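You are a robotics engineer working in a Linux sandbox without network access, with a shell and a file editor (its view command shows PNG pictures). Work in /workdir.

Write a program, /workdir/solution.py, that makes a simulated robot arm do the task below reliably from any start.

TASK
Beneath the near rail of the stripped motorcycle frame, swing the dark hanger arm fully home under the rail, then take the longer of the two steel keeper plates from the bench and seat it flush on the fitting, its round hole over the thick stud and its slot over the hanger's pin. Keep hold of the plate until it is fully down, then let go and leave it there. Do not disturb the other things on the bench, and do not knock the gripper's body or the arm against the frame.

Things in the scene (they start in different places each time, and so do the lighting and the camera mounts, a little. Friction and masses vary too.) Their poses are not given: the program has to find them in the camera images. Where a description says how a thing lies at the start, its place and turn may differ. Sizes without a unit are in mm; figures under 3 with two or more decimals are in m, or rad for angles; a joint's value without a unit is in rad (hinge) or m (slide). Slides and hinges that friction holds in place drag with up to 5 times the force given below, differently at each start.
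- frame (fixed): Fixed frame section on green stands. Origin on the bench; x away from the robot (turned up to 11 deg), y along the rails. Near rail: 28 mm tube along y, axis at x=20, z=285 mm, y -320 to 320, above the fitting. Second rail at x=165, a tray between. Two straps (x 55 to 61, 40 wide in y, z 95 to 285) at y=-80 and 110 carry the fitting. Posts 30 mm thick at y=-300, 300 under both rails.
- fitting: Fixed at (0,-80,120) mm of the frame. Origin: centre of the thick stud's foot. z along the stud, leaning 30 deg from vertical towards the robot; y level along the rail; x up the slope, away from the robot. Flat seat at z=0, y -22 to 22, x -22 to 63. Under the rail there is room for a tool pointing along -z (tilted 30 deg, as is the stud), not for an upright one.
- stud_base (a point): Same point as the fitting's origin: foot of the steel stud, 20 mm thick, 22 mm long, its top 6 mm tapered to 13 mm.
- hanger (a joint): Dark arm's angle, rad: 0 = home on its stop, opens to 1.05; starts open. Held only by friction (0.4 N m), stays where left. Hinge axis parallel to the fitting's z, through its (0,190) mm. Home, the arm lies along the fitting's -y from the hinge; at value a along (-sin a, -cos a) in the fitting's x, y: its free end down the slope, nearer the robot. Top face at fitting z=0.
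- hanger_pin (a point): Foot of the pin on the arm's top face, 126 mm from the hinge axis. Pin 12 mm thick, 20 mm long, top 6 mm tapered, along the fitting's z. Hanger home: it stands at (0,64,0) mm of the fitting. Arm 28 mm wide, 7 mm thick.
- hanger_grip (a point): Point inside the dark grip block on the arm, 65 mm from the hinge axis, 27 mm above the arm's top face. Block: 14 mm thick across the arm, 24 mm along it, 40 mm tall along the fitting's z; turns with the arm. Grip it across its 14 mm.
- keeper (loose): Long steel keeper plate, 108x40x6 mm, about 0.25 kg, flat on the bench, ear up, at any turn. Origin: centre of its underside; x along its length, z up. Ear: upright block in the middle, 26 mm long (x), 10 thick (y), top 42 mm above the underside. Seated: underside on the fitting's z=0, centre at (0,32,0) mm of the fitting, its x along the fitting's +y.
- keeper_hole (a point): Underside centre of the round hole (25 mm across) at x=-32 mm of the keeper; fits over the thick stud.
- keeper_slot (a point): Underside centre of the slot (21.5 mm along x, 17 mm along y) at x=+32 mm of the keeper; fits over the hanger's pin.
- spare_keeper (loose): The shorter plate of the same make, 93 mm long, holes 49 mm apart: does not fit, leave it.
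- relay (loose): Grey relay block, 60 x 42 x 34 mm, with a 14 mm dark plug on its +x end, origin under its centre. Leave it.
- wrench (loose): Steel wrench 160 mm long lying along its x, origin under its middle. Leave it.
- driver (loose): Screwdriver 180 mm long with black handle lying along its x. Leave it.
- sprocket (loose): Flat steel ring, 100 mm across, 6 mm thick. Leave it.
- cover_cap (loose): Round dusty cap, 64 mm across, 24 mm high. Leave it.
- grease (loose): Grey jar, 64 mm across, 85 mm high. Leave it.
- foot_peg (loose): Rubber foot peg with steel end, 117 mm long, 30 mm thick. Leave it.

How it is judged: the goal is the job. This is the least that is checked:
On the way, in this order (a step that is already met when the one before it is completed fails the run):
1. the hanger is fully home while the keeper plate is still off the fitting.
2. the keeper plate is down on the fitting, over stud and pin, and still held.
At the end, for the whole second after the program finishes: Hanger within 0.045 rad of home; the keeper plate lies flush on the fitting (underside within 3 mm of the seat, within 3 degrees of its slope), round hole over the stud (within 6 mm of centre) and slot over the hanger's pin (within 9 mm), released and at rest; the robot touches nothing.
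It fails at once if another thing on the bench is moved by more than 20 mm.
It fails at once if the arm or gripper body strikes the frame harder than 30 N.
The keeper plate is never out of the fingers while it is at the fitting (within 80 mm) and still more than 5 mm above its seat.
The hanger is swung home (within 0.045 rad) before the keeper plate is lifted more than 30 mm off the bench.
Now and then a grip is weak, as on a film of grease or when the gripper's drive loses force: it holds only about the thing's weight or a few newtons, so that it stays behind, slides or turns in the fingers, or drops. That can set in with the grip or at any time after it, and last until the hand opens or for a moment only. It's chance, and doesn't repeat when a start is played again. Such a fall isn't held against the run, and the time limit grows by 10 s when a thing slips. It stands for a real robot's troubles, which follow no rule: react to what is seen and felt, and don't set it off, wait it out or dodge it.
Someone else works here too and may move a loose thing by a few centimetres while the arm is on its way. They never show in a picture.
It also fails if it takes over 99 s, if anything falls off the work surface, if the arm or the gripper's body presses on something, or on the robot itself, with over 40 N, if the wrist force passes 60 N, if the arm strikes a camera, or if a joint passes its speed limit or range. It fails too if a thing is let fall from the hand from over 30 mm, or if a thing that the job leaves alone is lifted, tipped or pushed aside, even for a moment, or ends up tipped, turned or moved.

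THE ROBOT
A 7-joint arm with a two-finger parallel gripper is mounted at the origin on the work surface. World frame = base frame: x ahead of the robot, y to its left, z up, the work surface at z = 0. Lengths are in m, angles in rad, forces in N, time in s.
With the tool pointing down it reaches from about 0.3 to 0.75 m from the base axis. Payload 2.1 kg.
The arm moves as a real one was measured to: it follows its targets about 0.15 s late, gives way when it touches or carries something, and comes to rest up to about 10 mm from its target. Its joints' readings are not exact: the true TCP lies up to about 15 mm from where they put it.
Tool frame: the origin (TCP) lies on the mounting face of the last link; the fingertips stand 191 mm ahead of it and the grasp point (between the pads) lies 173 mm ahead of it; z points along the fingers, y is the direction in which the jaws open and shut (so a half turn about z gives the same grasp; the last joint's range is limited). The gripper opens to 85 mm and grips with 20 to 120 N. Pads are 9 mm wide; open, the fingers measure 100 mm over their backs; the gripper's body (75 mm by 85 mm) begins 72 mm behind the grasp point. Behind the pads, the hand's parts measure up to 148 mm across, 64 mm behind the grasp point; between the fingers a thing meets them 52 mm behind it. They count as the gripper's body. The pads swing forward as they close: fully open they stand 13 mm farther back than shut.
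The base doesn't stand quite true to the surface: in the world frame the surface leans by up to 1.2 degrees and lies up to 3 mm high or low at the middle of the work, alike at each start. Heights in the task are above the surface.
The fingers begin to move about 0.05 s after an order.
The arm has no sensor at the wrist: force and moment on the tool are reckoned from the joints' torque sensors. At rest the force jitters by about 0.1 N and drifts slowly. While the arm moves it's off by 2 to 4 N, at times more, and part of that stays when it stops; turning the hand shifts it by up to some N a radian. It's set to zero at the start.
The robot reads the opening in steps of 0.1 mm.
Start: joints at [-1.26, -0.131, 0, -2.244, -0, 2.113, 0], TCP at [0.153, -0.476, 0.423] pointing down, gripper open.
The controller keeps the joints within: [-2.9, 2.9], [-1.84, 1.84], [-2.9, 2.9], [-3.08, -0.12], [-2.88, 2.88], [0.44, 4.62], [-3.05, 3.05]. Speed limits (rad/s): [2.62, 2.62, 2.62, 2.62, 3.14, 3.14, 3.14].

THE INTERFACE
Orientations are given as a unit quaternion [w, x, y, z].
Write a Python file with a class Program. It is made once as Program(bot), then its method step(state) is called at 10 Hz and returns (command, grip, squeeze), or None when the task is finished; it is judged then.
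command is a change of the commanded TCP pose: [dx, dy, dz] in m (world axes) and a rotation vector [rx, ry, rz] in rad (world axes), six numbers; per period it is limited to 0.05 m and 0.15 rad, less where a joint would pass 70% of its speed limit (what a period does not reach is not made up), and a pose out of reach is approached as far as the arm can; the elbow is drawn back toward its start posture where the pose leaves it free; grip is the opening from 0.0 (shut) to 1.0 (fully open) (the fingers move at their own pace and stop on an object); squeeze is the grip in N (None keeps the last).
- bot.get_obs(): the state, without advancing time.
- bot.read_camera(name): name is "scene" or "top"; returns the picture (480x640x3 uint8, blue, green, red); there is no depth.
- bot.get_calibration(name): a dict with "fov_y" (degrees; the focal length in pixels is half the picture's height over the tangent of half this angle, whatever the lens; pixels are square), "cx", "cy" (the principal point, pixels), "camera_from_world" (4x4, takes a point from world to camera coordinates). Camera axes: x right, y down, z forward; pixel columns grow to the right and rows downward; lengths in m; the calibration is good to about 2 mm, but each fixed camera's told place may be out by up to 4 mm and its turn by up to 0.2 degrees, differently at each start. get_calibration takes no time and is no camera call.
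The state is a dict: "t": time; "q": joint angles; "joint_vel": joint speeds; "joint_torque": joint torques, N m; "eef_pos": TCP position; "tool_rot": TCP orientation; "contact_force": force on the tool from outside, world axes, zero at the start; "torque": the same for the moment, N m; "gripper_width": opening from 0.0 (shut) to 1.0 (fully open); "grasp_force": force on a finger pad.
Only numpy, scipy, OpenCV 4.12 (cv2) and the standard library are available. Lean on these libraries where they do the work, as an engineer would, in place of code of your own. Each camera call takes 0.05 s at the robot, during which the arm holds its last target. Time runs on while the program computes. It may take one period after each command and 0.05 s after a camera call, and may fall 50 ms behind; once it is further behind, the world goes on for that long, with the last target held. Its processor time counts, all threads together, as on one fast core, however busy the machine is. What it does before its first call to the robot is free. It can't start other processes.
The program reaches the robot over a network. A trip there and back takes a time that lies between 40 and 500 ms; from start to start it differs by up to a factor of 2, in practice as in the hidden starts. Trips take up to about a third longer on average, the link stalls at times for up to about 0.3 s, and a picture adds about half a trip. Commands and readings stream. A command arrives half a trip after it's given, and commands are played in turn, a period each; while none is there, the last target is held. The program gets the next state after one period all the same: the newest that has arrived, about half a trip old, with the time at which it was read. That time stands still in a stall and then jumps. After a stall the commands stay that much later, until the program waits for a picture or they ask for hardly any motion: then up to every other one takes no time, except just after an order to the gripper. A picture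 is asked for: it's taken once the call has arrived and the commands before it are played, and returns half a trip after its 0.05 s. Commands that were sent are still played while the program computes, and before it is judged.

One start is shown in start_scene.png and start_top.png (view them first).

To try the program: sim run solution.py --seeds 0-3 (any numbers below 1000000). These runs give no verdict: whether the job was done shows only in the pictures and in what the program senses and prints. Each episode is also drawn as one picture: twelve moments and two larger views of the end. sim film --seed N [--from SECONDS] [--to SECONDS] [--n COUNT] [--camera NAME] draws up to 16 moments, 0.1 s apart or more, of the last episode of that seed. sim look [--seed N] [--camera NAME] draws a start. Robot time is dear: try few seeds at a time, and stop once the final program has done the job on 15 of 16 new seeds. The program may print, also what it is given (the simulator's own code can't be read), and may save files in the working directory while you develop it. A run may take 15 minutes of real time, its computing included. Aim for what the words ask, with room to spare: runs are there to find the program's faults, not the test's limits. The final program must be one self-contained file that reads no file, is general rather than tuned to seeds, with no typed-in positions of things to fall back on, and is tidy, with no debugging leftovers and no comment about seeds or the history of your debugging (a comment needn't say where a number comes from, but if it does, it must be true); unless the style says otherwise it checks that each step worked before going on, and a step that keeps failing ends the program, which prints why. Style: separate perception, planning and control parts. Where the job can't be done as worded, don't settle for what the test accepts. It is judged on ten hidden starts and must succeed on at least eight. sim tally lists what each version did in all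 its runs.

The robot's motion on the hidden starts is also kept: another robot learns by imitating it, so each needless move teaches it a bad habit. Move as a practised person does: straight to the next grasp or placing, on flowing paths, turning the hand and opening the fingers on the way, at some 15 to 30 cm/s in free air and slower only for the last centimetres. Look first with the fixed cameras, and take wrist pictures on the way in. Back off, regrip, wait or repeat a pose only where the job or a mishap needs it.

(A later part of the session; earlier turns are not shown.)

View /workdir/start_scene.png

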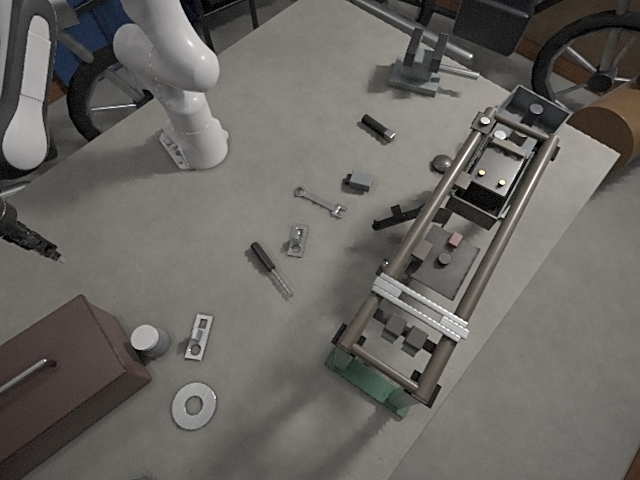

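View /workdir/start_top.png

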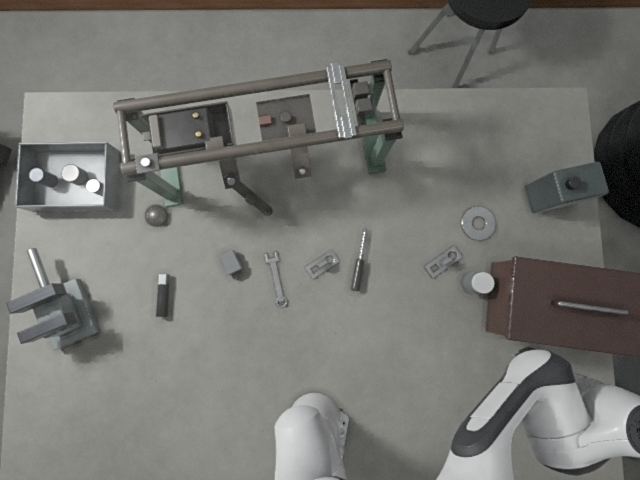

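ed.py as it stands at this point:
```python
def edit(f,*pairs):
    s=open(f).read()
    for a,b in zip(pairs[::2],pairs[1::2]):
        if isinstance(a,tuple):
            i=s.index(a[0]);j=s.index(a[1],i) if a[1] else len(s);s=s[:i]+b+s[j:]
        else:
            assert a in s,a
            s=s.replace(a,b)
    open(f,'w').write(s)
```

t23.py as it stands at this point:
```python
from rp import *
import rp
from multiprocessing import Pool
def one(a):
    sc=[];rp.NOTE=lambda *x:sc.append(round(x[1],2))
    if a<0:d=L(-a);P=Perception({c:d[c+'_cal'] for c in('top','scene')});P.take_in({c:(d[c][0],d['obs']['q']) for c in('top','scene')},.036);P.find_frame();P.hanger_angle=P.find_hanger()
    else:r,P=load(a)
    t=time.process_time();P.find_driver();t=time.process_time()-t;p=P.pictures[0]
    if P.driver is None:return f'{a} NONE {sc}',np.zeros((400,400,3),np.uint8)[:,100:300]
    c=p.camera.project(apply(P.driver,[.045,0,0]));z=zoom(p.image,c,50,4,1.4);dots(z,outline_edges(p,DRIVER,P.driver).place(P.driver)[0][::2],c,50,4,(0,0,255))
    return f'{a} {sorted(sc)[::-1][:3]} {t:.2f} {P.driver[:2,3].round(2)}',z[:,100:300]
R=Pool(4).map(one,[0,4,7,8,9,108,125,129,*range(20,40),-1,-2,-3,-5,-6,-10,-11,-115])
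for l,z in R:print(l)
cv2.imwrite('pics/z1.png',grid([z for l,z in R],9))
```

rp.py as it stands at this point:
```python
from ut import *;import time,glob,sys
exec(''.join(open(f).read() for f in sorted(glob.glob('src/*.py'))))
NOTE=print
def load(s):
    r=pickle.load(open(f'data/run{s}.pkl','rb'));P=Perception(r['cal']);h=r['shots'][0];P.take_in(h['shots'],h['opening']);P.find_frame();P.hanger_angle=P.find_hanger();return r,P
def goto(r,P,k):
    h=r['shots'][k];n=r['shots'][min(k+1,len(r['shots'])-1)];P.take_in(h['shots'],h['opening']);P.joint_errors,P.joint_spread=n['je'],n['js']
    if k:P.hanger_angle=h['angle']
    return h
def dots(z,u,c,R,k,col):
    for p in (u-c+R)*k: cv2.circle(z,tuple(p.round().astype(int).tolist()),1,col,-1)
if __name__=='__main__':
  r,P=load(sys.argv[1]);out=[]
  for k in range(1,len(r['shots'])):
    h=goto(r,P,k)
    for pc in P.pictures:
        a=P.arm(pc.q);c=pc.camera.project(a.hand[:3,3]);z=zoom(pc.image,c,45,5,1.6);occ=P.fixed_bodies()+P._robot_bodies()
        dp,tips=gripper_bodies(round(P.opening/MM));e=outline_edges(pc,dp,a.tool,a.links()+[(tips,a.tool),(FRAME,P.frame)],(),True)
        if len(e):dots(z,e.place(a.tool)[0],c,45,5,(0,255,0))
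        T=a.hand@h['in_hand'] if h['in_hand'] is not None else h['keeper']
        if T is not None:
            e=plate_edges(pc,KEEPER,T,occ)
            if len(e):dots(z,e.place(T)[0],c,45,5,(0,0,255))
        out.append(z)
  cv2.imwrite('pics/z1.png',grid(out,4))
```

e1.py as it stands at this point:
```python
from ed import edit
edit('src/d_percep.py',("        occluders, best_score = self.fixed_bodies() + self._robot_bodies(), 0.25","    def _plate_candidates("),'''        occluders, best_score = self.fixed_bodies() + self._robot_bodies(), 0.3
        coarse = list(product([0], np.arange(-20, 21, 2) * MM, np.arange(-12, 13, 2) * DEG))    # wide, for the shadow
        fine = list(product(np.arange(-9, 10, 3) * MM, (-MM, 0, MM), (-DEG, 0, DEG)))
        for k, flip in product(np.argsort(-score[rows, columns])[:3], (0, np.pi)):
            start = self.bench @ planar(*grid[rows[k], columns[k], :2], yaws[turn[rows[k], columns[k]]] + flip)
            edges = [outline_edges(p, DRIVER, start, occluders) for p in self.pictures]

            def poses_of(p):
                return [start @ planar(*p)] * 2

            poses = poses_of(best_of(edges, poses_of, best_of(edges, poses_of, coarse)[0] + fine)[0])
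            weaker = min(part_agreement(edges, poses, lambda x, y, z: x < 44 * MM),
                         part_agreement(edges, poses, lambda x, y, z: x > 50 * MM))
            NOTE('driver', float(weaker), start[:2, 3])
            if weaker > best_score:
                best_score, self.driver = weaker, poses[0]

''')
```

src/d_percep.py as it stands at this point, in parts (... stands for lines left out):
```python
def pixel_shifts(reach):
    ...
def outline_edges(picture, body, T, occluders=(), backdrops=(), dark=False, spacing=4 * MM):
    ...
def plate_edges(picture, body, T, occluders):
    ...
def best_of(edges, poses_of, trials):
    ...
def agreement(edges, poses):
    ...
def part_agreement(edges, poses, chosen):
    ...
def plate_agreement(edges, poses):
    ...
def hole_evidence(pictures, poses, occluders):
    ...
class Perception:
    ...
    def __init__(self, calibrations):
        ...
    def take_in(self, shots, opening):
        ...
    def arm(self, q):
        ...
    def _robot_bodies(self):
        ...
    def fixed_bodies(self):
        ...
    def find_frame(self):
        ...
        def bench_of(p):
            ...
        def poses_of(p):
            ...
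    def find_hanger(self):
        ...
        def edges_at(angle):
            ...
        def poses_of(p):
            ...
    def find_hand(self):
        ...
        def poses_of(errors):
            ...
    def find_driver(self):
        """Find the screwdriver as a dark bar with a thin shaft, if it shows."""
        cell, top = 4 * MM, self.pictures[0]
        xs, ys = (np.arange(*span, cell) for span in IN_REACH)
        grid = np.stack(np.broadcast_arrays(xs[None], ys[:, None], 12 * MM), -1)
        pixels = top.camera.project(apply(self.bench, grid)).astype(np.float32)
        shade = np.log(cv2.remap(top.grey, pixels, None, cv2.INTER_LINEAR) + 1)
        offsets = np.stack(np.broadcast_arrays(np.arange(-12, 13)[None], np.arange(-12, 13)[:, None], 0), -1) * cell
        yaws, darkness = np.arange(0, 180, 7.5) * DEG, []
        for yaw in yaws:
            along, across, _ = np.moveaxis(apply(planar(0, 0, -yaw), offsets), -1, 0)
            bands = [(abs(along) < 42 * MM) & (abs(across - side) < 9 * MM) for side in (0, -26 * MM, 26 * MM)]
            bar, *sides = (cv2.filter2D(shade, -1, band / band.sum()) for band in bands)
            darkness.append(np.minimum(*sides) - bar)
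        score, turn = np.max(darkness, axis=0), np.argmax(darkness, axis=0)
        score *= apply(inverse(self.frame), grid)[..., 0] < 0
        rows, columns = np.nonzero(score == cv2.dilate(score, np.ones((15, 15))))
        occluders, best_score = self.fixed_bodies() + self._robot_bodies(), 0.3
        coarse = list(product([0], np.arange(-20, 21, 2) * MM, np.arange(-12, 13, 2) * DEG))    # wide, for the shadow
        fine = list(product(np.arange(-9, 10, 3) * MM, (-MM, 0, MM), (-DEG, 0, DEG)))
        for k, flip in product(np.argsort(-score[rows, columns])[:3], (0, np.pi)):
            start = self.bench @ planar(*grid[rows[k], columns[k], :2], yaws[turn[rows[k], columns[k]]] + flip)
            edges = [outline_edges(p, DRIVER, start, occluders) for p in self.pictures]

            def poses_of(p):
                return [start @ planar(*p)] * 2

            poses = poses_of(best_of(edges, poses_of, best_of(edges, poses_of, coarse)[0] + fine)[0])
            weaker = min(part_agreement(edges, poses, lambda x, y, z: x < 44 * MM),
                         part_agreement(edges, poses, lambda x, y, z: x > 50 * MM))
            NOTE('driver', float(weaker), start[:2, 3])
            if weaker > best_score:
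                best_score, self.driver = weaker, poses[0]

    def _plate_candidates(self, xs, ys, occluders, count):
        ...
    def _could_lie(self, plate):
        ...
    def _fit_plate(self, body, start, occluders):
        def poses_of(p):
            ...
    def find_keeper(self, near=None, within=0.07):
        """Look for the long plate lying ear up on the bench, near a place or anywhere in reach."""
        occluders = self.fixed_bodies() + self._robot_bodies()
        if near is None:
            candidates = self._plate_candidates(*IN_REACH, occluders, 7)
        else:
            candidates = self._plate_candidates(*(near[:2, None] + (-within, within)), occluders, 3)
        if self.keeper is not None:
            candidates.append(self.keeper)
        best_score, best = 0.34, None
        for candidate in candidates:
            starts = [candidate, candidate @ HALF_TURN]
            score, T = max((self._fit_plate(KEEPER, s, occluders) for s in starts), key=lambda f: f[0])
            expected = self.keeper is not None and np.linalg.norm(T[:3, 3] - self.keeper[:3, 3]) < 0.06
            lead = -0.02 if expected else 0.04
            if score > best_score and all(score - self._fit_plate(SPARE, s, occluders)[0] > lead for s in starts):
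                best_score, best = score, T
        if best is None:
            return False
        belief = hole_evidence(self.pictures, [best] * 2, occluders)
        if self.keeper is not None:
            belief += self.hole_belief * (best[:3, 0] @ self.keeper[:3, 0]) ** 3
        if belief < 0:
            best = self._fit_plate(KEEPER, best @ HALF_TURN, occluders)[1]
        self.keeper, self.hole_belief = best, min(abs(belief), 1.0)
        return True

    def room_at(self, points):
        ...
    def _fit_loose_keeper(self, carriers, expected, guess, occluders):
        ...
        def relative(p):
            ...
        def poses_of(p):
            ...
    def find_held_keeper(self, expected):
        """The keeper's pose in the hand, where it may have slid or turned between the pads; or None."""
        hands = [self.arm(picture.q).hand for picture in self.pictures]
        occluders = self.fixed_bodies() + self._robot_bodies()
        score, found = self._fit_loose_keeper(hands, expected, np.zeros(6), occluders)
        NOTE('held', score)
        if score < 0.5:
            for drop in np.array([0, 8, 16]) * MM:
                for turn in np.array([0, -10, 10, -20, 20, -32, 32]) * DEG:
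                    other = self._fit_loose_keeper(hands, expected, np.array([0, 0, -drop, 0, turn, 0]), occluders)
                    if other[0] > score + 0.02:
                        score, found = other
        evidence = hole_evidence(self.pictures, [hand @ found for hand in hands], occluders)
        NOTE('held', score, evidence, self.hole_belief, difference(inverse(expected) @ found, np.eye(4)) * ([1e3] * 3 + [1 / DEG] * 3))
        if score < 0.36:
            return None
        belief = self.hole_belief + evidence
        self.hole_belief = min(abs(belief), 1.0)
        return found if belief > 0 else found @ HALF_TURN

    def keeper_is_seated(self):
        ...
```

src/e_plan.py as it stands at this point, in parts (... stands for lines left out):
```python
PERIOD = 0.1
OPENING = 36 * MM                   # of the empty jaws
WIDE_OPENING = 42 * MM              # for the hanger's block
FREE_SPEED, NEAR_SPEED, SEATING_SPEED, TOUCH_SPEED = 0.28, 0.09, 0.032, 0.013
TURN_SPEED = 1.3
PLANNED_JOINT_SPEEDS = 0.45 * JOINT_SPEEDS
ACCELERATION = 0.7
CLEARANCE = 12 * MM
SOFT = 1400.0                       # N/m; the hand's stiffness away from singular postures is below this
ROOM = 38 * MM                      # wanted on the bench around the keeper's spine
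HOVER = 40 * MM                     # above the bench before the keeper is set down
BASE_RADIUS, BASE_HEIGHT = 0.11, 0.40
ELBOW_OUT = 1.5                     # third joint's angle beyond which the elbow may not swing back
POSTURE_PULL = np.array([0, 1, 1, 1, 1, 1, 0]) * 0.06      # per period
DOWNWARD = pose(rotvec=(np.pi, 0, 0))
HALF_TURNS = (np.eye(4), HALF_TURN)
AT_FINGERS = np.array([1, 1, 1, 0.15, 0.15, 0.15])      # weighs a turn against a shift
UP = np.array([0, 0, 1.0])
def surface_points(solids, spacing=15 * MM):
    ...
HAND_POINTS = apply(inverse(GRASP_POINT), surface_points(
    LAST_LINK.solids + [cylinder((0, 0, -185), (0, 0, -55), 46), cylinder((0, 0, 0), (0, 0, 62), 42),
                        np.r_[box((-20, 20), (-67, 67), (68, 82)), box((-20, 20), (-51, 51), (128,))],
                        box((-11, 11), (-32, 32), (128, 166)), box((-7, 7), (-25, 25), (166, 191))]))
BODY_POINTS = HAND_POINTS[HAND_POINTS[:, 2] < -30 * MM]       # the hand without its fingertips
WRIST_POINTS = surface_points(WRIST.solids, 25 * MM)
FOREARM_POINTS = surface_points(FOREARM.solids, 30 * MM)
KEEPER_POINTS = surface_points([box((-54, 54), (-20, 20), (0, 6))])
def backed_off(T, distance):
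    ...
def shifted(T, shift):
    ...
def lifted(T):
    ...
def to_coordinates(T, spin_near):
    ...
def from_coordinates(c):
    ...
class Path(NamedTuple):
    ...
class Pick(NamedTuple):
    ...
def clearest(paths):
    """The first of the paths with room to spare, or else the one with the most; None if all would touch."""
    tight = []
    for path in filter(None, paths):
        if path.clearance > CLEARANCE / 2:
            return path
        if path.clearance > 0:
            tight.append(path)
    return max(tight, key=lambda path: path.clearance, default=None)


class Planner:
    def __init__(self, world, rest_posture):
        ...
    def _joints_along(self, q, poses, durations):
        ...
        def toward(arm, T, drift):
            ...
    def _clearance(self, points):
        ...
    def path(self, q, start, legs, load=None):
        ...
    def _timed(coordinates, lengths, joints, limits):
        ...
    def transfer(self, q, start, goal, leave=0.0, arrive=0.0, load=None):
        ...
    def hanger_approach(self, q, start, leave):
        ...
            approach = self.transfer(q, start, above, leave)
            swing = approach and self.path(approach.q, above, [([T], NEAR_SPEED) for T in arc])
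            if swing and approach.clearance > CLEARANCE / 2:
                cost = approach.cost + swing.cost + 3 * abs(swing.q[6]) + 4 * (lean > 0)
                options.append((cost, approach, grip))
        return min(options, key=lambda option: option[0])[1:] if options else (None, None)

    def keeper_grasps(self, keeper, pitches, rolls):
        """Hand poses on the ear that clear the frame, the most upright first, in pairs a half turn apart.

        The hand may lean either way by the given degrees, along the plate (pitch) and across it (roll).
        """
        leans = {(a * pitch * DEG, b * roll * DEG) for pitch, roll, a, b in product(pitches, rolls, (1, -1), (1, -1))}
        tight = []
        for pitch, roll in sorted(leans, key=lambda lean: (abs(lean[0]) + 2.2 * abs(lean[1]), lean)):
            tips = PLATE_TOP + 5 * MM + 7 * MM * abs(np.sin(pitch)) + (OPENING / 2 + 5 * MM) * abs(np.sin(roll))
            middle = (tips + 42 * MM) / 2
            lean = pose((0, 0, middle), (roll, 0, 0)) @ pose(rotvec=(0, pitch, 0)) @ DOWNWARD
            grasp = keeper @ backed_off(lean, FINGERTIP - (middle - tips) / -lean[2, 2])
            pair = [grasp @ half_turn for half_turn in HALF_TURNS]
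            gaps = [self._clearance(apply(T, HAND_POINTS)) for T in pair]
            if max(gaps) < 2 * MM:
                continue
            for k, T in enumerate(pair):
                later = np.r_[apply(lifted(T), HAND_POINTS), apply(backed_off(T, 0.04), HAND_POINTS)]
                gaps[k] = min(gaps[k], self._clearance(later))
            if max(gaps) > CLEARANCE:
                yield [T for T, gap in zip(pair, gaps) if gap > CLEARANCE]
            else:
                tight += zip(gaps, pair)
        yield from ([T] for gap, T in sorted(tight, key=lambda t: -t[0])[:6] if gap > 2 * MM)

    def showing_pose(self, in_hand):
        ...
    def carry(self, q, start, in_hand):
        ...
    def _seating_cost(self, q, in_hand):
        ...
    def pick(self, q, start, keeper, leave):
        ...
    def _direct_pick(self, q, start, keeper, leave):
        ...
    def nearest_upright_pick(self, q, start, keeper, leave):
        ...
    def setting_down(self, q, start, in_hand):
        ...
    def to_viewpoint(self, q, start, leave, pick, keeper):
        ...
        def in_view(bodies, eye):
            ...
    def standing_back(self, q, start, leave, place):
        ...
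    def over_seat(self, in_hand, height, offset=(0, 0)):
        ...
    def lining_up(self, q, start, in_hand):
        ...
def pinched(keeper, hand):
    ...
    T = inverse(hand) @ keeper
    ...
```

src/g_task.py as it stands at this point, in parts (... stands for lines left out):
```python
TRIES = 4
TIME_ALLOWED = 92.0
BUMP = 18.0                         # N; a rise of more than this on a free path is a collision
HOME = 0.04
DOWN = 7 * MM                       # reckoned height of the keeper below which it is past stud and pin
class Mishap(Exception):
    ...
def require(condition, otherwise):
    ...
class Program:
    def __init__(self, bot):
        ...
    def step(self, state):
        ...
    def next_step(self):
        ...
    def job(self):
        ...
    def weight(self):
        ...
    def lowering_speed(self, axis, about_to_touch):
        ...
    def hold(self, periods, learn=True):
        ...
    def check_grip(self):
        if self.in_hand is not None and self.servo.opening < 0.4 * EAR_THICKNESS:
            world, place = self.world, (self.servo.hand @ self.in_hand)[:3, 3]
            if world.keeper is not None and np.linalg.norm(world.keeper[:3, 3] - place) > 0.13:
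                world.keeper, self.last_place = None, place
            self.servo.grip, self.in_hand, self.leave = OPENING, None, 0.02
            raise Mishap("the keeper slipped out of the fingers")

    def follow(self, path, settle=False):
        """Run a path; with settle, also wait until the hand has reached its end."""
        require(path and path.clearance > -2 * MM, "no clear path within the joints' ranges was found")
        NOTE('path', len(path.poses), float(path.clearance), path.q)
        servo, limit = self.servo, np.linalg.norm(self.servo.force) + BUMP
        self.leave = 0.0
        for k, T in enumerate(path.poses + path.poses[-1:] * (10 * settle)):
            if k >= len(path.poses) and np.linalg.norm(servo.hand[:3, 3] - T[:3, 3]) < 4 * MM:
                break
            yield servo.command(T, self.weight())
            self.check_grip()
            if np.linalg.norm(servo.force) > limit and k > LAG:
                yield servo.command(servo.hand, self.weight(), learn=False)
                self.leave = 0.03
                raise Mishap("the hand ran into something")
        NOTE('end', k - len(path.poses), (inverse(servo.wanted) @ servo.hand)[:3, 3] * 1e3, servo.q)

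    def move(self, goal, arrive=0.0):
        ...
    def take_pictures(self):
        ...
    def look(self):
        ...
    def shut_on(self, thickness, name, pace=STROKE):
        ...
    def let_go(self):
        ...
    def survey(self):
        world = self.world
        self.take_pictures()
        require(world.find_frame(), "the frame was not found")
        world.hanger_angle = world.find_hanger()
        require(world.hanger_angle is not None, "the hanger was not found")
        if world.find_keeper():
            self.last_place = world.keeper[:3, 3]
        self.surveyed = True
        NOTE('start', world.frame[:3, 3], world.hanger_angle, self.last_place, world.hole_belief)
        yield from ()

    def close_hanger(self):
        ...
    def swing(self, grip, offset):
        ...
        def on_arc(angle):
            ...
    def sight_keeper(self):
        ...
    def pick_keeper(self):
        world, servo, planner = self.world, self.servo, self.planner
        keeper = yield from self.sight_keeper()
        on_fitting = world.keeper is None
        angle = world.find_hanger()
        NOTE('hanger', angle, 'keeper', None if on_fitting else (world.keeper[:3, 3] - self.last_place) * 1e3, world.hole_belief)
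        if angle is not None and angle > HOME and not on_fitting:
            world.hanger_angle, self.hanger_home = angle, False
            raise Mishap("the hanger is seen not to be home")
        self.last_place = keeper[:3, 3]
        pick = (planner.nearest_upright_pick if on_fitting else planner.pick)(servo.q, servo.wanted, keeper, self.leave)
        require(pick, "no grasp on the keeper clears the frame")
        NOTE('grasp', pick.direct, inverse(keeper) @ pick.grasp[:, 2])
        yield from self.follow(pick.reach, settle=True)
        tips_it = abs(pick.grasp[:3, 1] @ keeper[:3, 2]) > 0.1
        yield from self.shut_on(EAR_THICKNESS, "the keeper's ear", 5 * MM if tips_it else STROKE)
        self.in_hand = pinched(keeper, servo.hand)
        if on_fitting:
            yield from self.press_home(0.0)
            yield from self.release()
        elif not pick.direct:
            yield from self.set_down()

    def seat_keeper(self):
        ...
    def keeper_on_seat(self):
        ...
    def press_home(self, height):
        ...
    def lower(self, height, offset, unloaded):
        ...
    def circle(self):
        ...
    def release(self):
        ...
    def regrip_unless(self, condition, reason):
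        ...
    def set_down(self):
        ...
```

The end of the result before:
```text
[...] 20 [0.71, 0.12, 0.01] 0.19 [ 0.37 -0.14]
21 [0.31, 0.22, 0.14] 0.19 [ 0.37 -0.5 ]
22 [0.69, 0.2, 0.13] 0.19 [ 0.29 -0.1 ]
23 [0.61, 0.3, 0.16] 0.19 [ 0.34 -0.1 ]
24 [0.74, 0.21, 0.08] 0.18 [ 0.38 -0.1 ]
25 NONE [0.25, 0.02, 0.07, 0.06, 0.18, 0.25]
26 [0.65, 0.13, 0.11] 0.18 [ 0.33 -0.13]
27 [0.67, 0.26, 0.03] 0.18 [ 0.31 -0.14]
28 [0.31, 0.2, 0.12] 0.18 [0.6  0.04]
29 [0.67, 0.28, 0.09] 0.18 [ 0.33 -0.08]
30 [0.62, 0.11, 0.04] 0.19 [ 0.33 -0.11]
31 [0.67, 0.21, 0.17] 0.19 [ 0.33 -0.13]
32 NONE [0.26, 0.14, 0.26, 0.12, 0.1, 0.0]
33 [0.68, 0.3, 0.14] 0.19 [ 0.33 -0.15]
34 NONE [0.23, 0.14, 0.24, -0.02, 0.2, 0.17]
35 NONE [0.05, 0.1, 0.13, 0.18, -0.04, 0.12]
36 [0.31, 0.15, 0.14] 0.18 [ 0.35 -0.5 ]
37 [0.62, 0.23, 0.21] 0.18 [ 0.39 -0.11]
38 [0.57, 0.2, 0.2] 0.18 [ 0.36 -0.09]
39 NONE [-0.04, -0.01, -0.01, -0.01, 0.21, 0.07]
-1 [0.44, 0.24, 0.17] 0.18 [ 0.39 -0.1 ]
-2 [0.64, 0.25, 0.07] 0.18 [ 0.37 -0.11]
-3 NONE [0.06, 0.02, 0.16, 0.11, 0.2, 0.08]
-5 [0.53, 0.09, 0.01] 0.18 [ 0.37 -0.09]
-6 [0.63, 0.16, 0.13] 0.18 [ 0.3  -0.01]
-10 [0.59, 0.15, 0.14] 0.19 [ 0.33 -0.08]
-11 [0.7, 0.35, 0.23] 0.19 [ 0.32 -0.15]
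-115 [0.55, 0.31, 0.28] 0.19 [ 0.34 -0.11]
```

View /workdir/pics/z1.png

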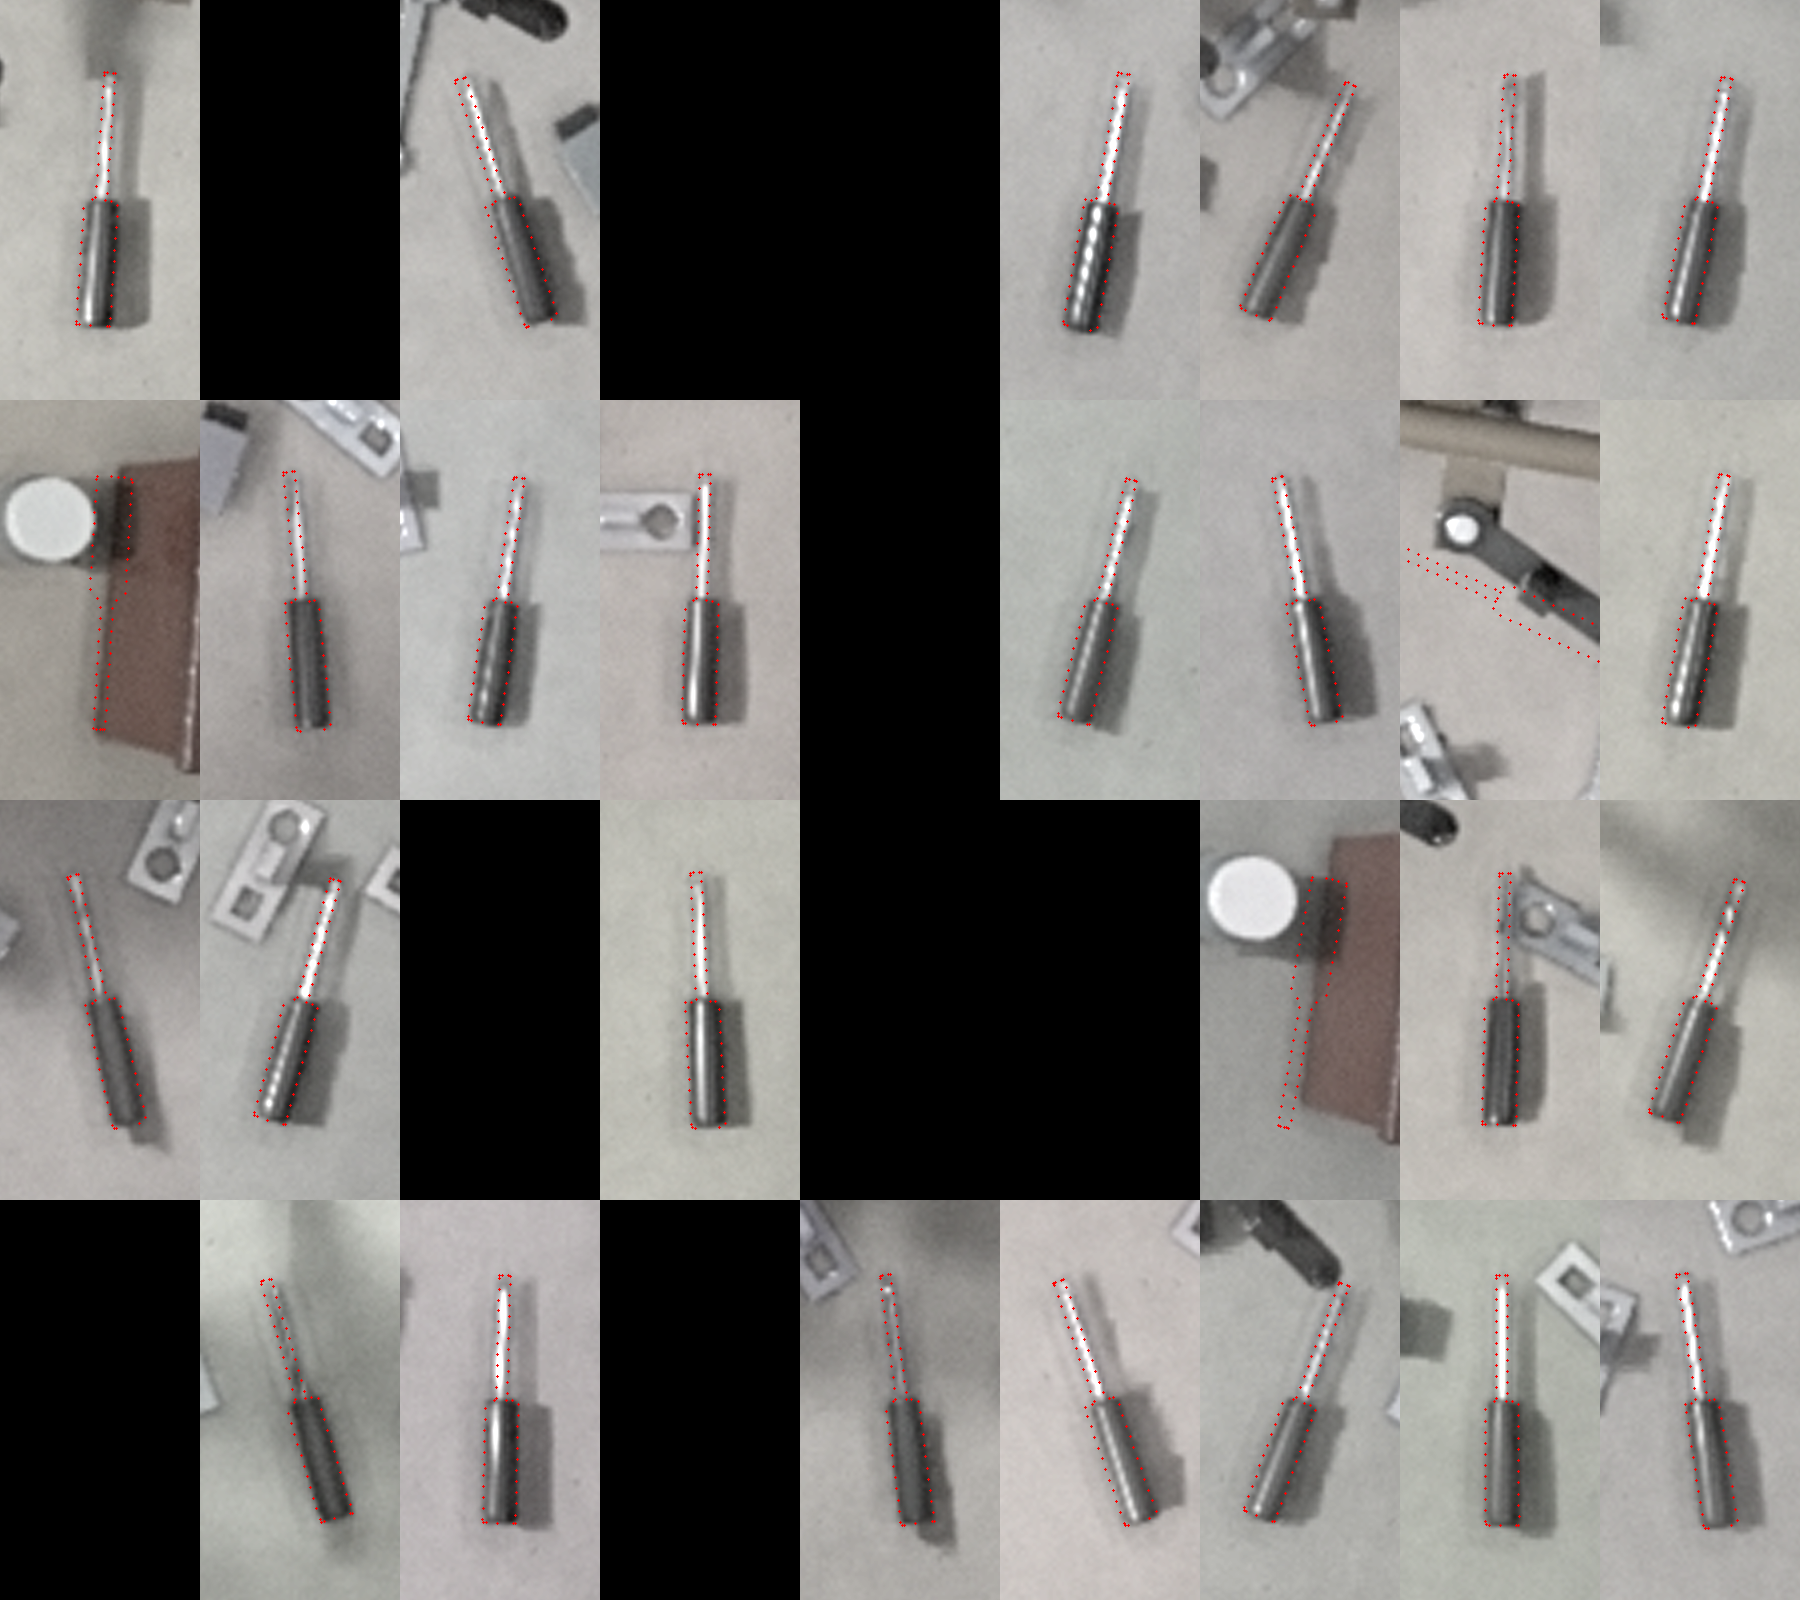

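```bash
cd /workdir && cat > e1.py <<'E'
from ed import edit
edit('src/d_percep.py',"[..., 0] < 0\n","[..., 0] < -0.06\n","occluders, best_score = self.fixed_bodies() + self._robot_bodies(), 0.3","occluders = self.fixed_bodies() + self._robot_bodies()","[:3], (0, np.pi)):","[:10], (0, np.pi)):",
"            if weaker > best_score:\n                best_score, self.driver = weaker, poses[0]\n","            if weaker > 0.4:\n                self.driver = poses[0]\n                return\n")
edit('src/e_plan.py',
"        tight = []\n        for pitch, roll in sorted(","        shaft_by_ear = self._driver_gap(keeper, 10 * MM, 25 * MM) < 8 * MM\n        floor, tight = SHAFT_TOP if shaft_by_ear else PLATE_TOP, []\n        for pitch, roll in sorted(",
"tips = PLATE_TOP + 5 * MM","tips = floor + 5 * MM",
"    def keeper_grasps(",'''    def _driver_gap(self, keeper, half_length=54 * MM, half_width=20 * MM):
        """Seen from above, the gap between the screwdriver and a rectangle about the keeper's middle."""
        if self.world.driver is None:
            return np.inf
        beyond = np.abs(apply(inverse(keeper) @ self.world.driver, DRIVER_AXIS)[:, :2]) - (half_length, half_width)
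        return (np.linalg.norm(np.maximum(beyond, 0), axis=1) - DRIVER_RADII).min()

    def lies_under_driver(self, keeper):
        return self._driver_gap(keeper) < 8 * MM

    def sliding_clear(self, q, start, in_hand):
        """The shortest path along the bench that takes the held keeper well out from under the screwdriver."""
        shifts = (self.world.bench[:3, :3] @ (np.cos(heading), np.sin(heading), 0) * distance
                  for distance in np.arange(8, 70, 4) * MM for heading in np.arange(0, 360, 15) * DEG)
        goals = (shifted(start, shift) for shift in shifts)
        clear = (goal for goal in goals if self._driver_gap(goal @ in_hand) > 16 * MM)
        return clearest(self.path(q, start, [([goal], NEAR_SPEED)]) for goal in islice(clear, 20))

    def keeper_grasps(''')
edit('src/g_task.py',"        if world.find_keeper():\n            self.last","        world.find_driver()\n        if world.find_keeper():\n            self.last",
"def follow(self, path, settle=False):","def follow(self, path, settle=False, push=None):","Run a path; with settle, also wait until the hand has reached its end.","Run a path, bearing the load or exerting push; with settle, also wait until the hand is at its end.",
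"            yield servo.command(T, self.weight())\n","            yield servo.command(T, self.weight() if push is None else push)\n",
"""        elif not pick.direct:
""","""            return
        if planner.lies_under_driver(keeper):
            NOTE('slide', planner._driver_gap(keeper))
            yield from self.follow(planner.sliding_clear(servo.q, servo.hand, self.in_hand), settle=True, push=-2 * UP)
            NOTE('slid', planner._driver_gap(servo.hand @ self.in_hand))
        if not pick.direct:
""")
E
python3 e1.py; OMP_NUM_THREADS=1 python3 t23.py | tr '\n' ';'; cat > t24.py <<'E'
from rp import *
NOTE=lambda *a:None
for s in (0,4,7,8,9,108,125,129,*range(20,40)):
    r,P=load(s);P.find_driver();pl=Planner(P,r['steps'][0][0]['q']);k=[h['keeper'] for h in r['shots'] if h['keeper'] is not None][-1];g=pl._driver_gap(k)
    if g<.03:
        h=k@EAR@DOWNWARD;q=pl._joints_along(np.array([0,.2,0,-2.4,0,2.6,0]),[h]*9,[.1]*9)[-1].q;P.hanger_angle=0;p=pl.sliding_clear(q,h,inverse(h)@k);print(s,round(g,4),pl._driver_gap(k,.01,.025),p and (p.poses[-1]-h)[:3,3])
E
python3 t24.py
```

View /workdir/pics/z1.png

```text
0 [0.7, 0.19, 0.07] 0.19 [ 0.37 -0.09];4 [0.68, 0.26, 0.06] 0.22 [ 0.4 -0.1];7 [0.6, 0.13, -0.02] 0.15 [ 0.29 -0.07];8 [0.73, 0.24, 0.06] 0.20 [ 0.32 -0.14];9 [0.68, 0.15, 0.15] 0.20 [ 0.37 -0.1 ];108 [0.63, 0.04, 0.0] 0.17 [ 0.3  -0.12];125 [0.51, 0.12, -0.01] 0.17 [ 0.36 -0.14];129 [0.62, 0.29, -0.01] 0.17 [ 0.35 -0.15];20 [0.71, 0.06, 0.06] 0.19 [ 0.37 -0.14];21 [0.6, 0.31, 0.06] 0.20 [ 0.39 -0.09];22 [0.69, 0.13, 0.11] 0.15 [ 0.29 -0.1 ];23 [0.61, 0.16, 0.06] 0.18 [ 0.34 -0.1 ];24 [0.74, 0.08, 0.02] 0.17 [ 0.38 -0.1 ];25 [0.46, 0.25, 0.07] 0.19 [ 0.38 -0.11];26 [0.65, 0.02, -0.03] 0.17 [ 0.33 -0.13];27 [0.67, 0.24, 0.07] 0.17 [ 0.31 -0.14];28 [0.62, 0.2, 0.12] 0.18 [ 0.36 -0.11];29 [0.67, 0.09, 0.02] 0.17 [ 0.33 -0.08];30 [0.62, 0.04, -0.08] 0.15 [ 0.33 -0.11];31 [0.67, 0.19, 0.08] 0.19 [ 0.33 -0.13];32 [0.67, 0.26, 0.14] 0.22 [ 0.31 -0.15];33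 [0.68, 0.11, 0.07] 0.18 [ 0.33 -0.15];34 [0.66, 0.24, 0.2] 0.20 [ 0.4 -0.1];35 [0.56, 0.18, 0.13] 0.20 [ 0.33 -0.13];36 [0.51, 0.31, 0.15] 0.21 [ 0.33 -0.09];37 [0.62, 0.21, 0.01] 0.16 [ 0.39 -0.11];38 [0.57, 0.12, 0.1] 0.17 [ 0.36 -0.09];39 [0.66, 0.21, 0.13] 0.21 [ 0.31 -0.15];-1 [0.44, 0.08, 0.01] 0.15 [ 0.39 -0.1 ];-2 [0.64, 0.11, 0.11] 0.17 [ 0.37 -0.11];-3 [0.59, 0.2, 0.08] 0.18 [ 0.37 -0.13];-5 [0.53, 0.09, -0.02] 0.16 [ 0.37 -0.09];-6 [0.63, 0.28, 0.16] 0.18 [ 0.3  -0.01];-10 [0.59, 0.15, 0.14] 0.19 [ 0.33 -0.08];-11 [0.7, 0.2, -0.08] 0.16 [ 0.32 -0.15];-115 [0.55, 0.08, -0.03] 0.16 [ 0.34 -0.11];driver 0.025102064104501835 [0.408 0.384]
driver 0.07276180325725991 [0.408 0.384]
driver 0.1883921834288891 [0.528 0.012]
driver -0.01624730724681313 [0.528 0.012]
driver -0.009330767905200292 [ 0.372 -0.1  ]
driver 0.6974034063515132 [ 0.372 -0.1  ]
driver 0.06180081078599717 [0.368 0.388]
driver 0.04954932480765663 [0.368 0.388]
driver 0.04933576028122633 [ 0.36 -0.5 ]
driver 0.2610500029633173 [ 0.36 -0.5 ]
driver 0.028496603978257682 [0.564 0.004]
driver 0.04399153976720847 [0.564 0.004]
driver -0.0017413427386656027 [ 0.396 -0.108]
driver 0.6833119297951479 [ 0.396 -0.108]
driver -0.021431621238429458 [0.376 0.416]
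driver 0.13086649386960908 [0.376 0.416]
driver 0.5995620038117956 [ 0.296 -0.084]
driver 0.0 [0.484 0.148]
driver -0.07429054762765429 [0.484 0.148]
driver 0.00997410095617774 [0.312 0.428]
driver 0.04867751626567406 [0.312 0.428]
driver 0.23788870851708546 [ 0.304 -0.5  ]
driver 0.06246972114933404 [ 0.304 -0.5  ]
driver 0.7306393131603457 [ 0.328 -0.156]
driver -0.036105752362505225 [0.372 0.404]
driver 0.07208053363863963 [0.372 0.404]
driver 0.15081957047852232 [ 0.336 -0.5  ]
driver 0.15479005204542198 [ 0.336 -0.5  ]
driver -0.0007022282609378375 [ 0.372 -0.12 ]
driver 0.681154139782113 [ 0.372 -0.12 ]
driver 0.037975607851190106 [0.364 0.452]
driver -0.03766323435675153 [0.364 0.452]
driver 0.004407916459362017 [ 0.296 -0.128]
driver 0.6279274646004808 [ 0.296 -0.128]
driver -0.00606380264735891 [0.408 0.468]
driver 0.12315772944817724 [0.408 0.468]
driver -0.023076213157386602 [ 0.364 -0.148]
driver 0.5110403383059515 [ 0.364 -0.148]
driver -0.036323824204994686 [0.356 0.428]
driver 0.290468202275387 [0.356 0.428]
driver -0.007984873824927536 [ 0.348 -0.164]
driver 0.6187648899402813 [ 0.348 -0.164]
driver 0.004255687197766424 [0.364 0.42 ]
driver 0.00985655252307133 [0.364 0.42 ]
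driver 0.05959741823698567 [0.54  0.016]
driver 0.055423461284782635 [0.54  0.016]
driver 0.006252538477860206 [ 0.364 -0.156]
driver 0.7135440877434158 [ 0.364 -0.156]
driver 0.0015926915784475835 [ 0.372 -0.5  ]
driver 0.30687030957011574 [ 0.372 -0.5  ]
driver 0.058334151607718446 [0.392 0.4  ]
driver -0.011952269630382113 [0.392 0.4  ]
driver 0.014321993409593173 [ 0.392 -0.1  ]
driver 0.6011407712430984 [ 0.392 -0.1  ]
driver 0.13224954636531636 [0.352 0.456]
driver 0.11276044472160382 [0.352 0.456]
driver 0.6905614514377003 [ 0.288 -0.104]
driver -0.012600221415080583 [0.336 0.42 ]
driver 0.15938787370672275 [0.336 0.42 ]
driver 0.05654946942542605 [0.528 0.088]
driver -0.0020444981854328636 [0.528 0.088]
driver -0.03884490127633861 [ 0.336 -0.104]
driver 0.6130285814631736 [ 0.336 -0.104]
driver 0.0763173260808238 [0.352 0.408]
driver 0.003399941849104057 [0.352 0.408]
driver 0.016446591448358104 [ 0.376 -0.116]
driver 0.7369550921264374 [ 0.376 -0.116]
24 -0.004 0.02722990273165073 [0.0072 0.027  0.0002]
driver 0.24953006291141874 [ 0.296 -0.5  ]
driver 0.018968969343283765 [ 0.296 -0.5  ]
driver 0.0664213173652141 [0.328 0.412]
driver 0.061685837918417884 [0.328 0.412]
driver -0.04390031269329555 [ 0.376 -0.108]
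driver 0.4638491726714938 [ 0.376 -0.108]
driver 0.022127310836547277 [0.38  0.436]
driver -0.03455258398767085 [0.38  0.436]
driver -0.031367725586148414 [ 0.328 -0.14 ]
driver 0.6452537986253576 [ 0.328 -0.14 ]
driver 0.033047563852270166 [0.336 0.396]
driver -0.005942537683679515 [0.336 0.396]
driver 0.24435829907226386 [0.596 0.12 ]
driver 0.07303987872616836 [0.596 0.12 ]
driver 0.6727490364457317 [ 0.312 -0.152]
driver 0.04909841520185262 [0.392 0.456]
driver -0.013334464801318599 [0.392 0.456]
driver 0.19893148835812294 [ 0.312 -0.5  ]
driver 0.11747338302785951 [ 0.312 -0.5  ]
driver 0.6159964264433839 [ 0.372 -0.124]
driver 0.08638093996805343 [0.328 0.46 ]
driver -0.08256812182962932 [0.328 0.46 ]
driver 0.024627604969959055 [ 0.328 -0.096]
driver 0.6734818049494332 [ 0.328 -0.096]
driver -0.07733486706217049 [0.368 0.416]
driver 0.04216608539019504 [0.368 0.416]
driver 0.621072643344897 [ 0.324 -0.112]
driver -0.013344102834181424 [0.364 0.444]
driver -0.01992660381541432 [0.364 0.444]
driver 0.19116664838965203 [ 0.6   -0.012]
driver 0.08085899497035487 [ 0.6   -0.012]
driver -0.022567072015981373 [ 0.324 -0.144]
driver 0.6728516266299558 [ 0.324 -0.144]
driver 0.25510714672610635 [ 0.3 -0.5]
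driver 0.11858936363114927 [ 0.3 -0.5]
driver 0.09729859172057566 [0.356 0.472]
driver 0.00219816028491285 [0.356 0.472]
driver 0.14007976542920095 [0.524 0.02 ]
driver -0.12365462726970106 [0.524 0.02 ]
driver 0.010005454271871515 [ 0.312 -0.156]
driver 0.6682715064248689 [ 0.312 -0.156]
driver 0.10621253573854811 [0.384 0.456]
driver 0.015492023685956926 [0.384 0.456]
driver 0.07344437944837613 [ 0.588 -0.04 ]
driver 0.02569528078474159 [ 0.588 -0.04 ]
driver 0.6758739931224922 [ 0.332 -0.16 ]
driver 0.23838086813624965 [0.36  0.432]
driver -0.016486545077752827 [0.36  0.432]
driver 0.19758440833081006 [ 0.324 -0.5  ]
driver 0.17416409374806566 [ 0.324 -0.5  ]
driver 0.11521019143421436 [0.528 0.04 ]
driver 0.14123703066218846 [0.528 0.04 ]
driver 0.6615131586342055 [ 0.4   -0.116]
driver 0.13267377890529725 [ 0.324 -0.5  ]
driver 0.18424583368277853 [ 0.324 -0.5  ]
driver -0.043896542804769505 [0.356 0.404]
driver 0.12329281958793821 [0.356 0.404]
driver 0.023704388763162547 [ 0.328 -0.148]
driver 0.5633792874748128 [ 0.328 -0.148]
35 -0.004 0.010480231903813728 [0.027  0.0072 0.0001]
driver 0.004897622088326914 [0.372 0.404]
driver -0.0758480584729875 [0.372 0.404]
driver 0.14584201475412295 [ 0.356 -0.5  ]
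driver 0.3059456542206135 [ 0.356 -0.5  ]
driver 0.0694891480287617 [ 0.488 -0.096]
driver -0.12838964130530778 [ 0.488 -0.096]
driver -0.0022638478054216025 [ 0.324 -0.1  ]
driver 0.5103815503289991 [ 0.324 -0.1  ]
driver 0.20834678844411694 [0.332 0.428]
driver 0.006986851179459068 [0.332 0.428]
driver 0.6156122385828448 [ 0.392 -0.116]
37 -0.0033 0.0364543497266062 [-0.0052 -0.0193 -0.0001]
driver 0.12261118134956209 [ 0.612 -0.056]
driver 0.0971748436951338 [ 0.612 -0.056]
driver -0.0012884985421345468 [ 0.356 -0.1  ]
driver 0.57193864348316 [ 0.356 -0.1  ]
driver -0.041188956574158546 [0.324 0.396]
driver -0.010198328589727182 [0.324 0.396]
driver -0.014012544468110193 [0.356 0.392]
driver -0.006655259651439945 [0.356 0.392]
driver 0.21068769087344352 [ 0.304 -0.5  ]
driver 0.12840661199375686 [ 0.304 -0.5  ]
driver 0.656477630270264 [ 0.308 -0.16 ]
```

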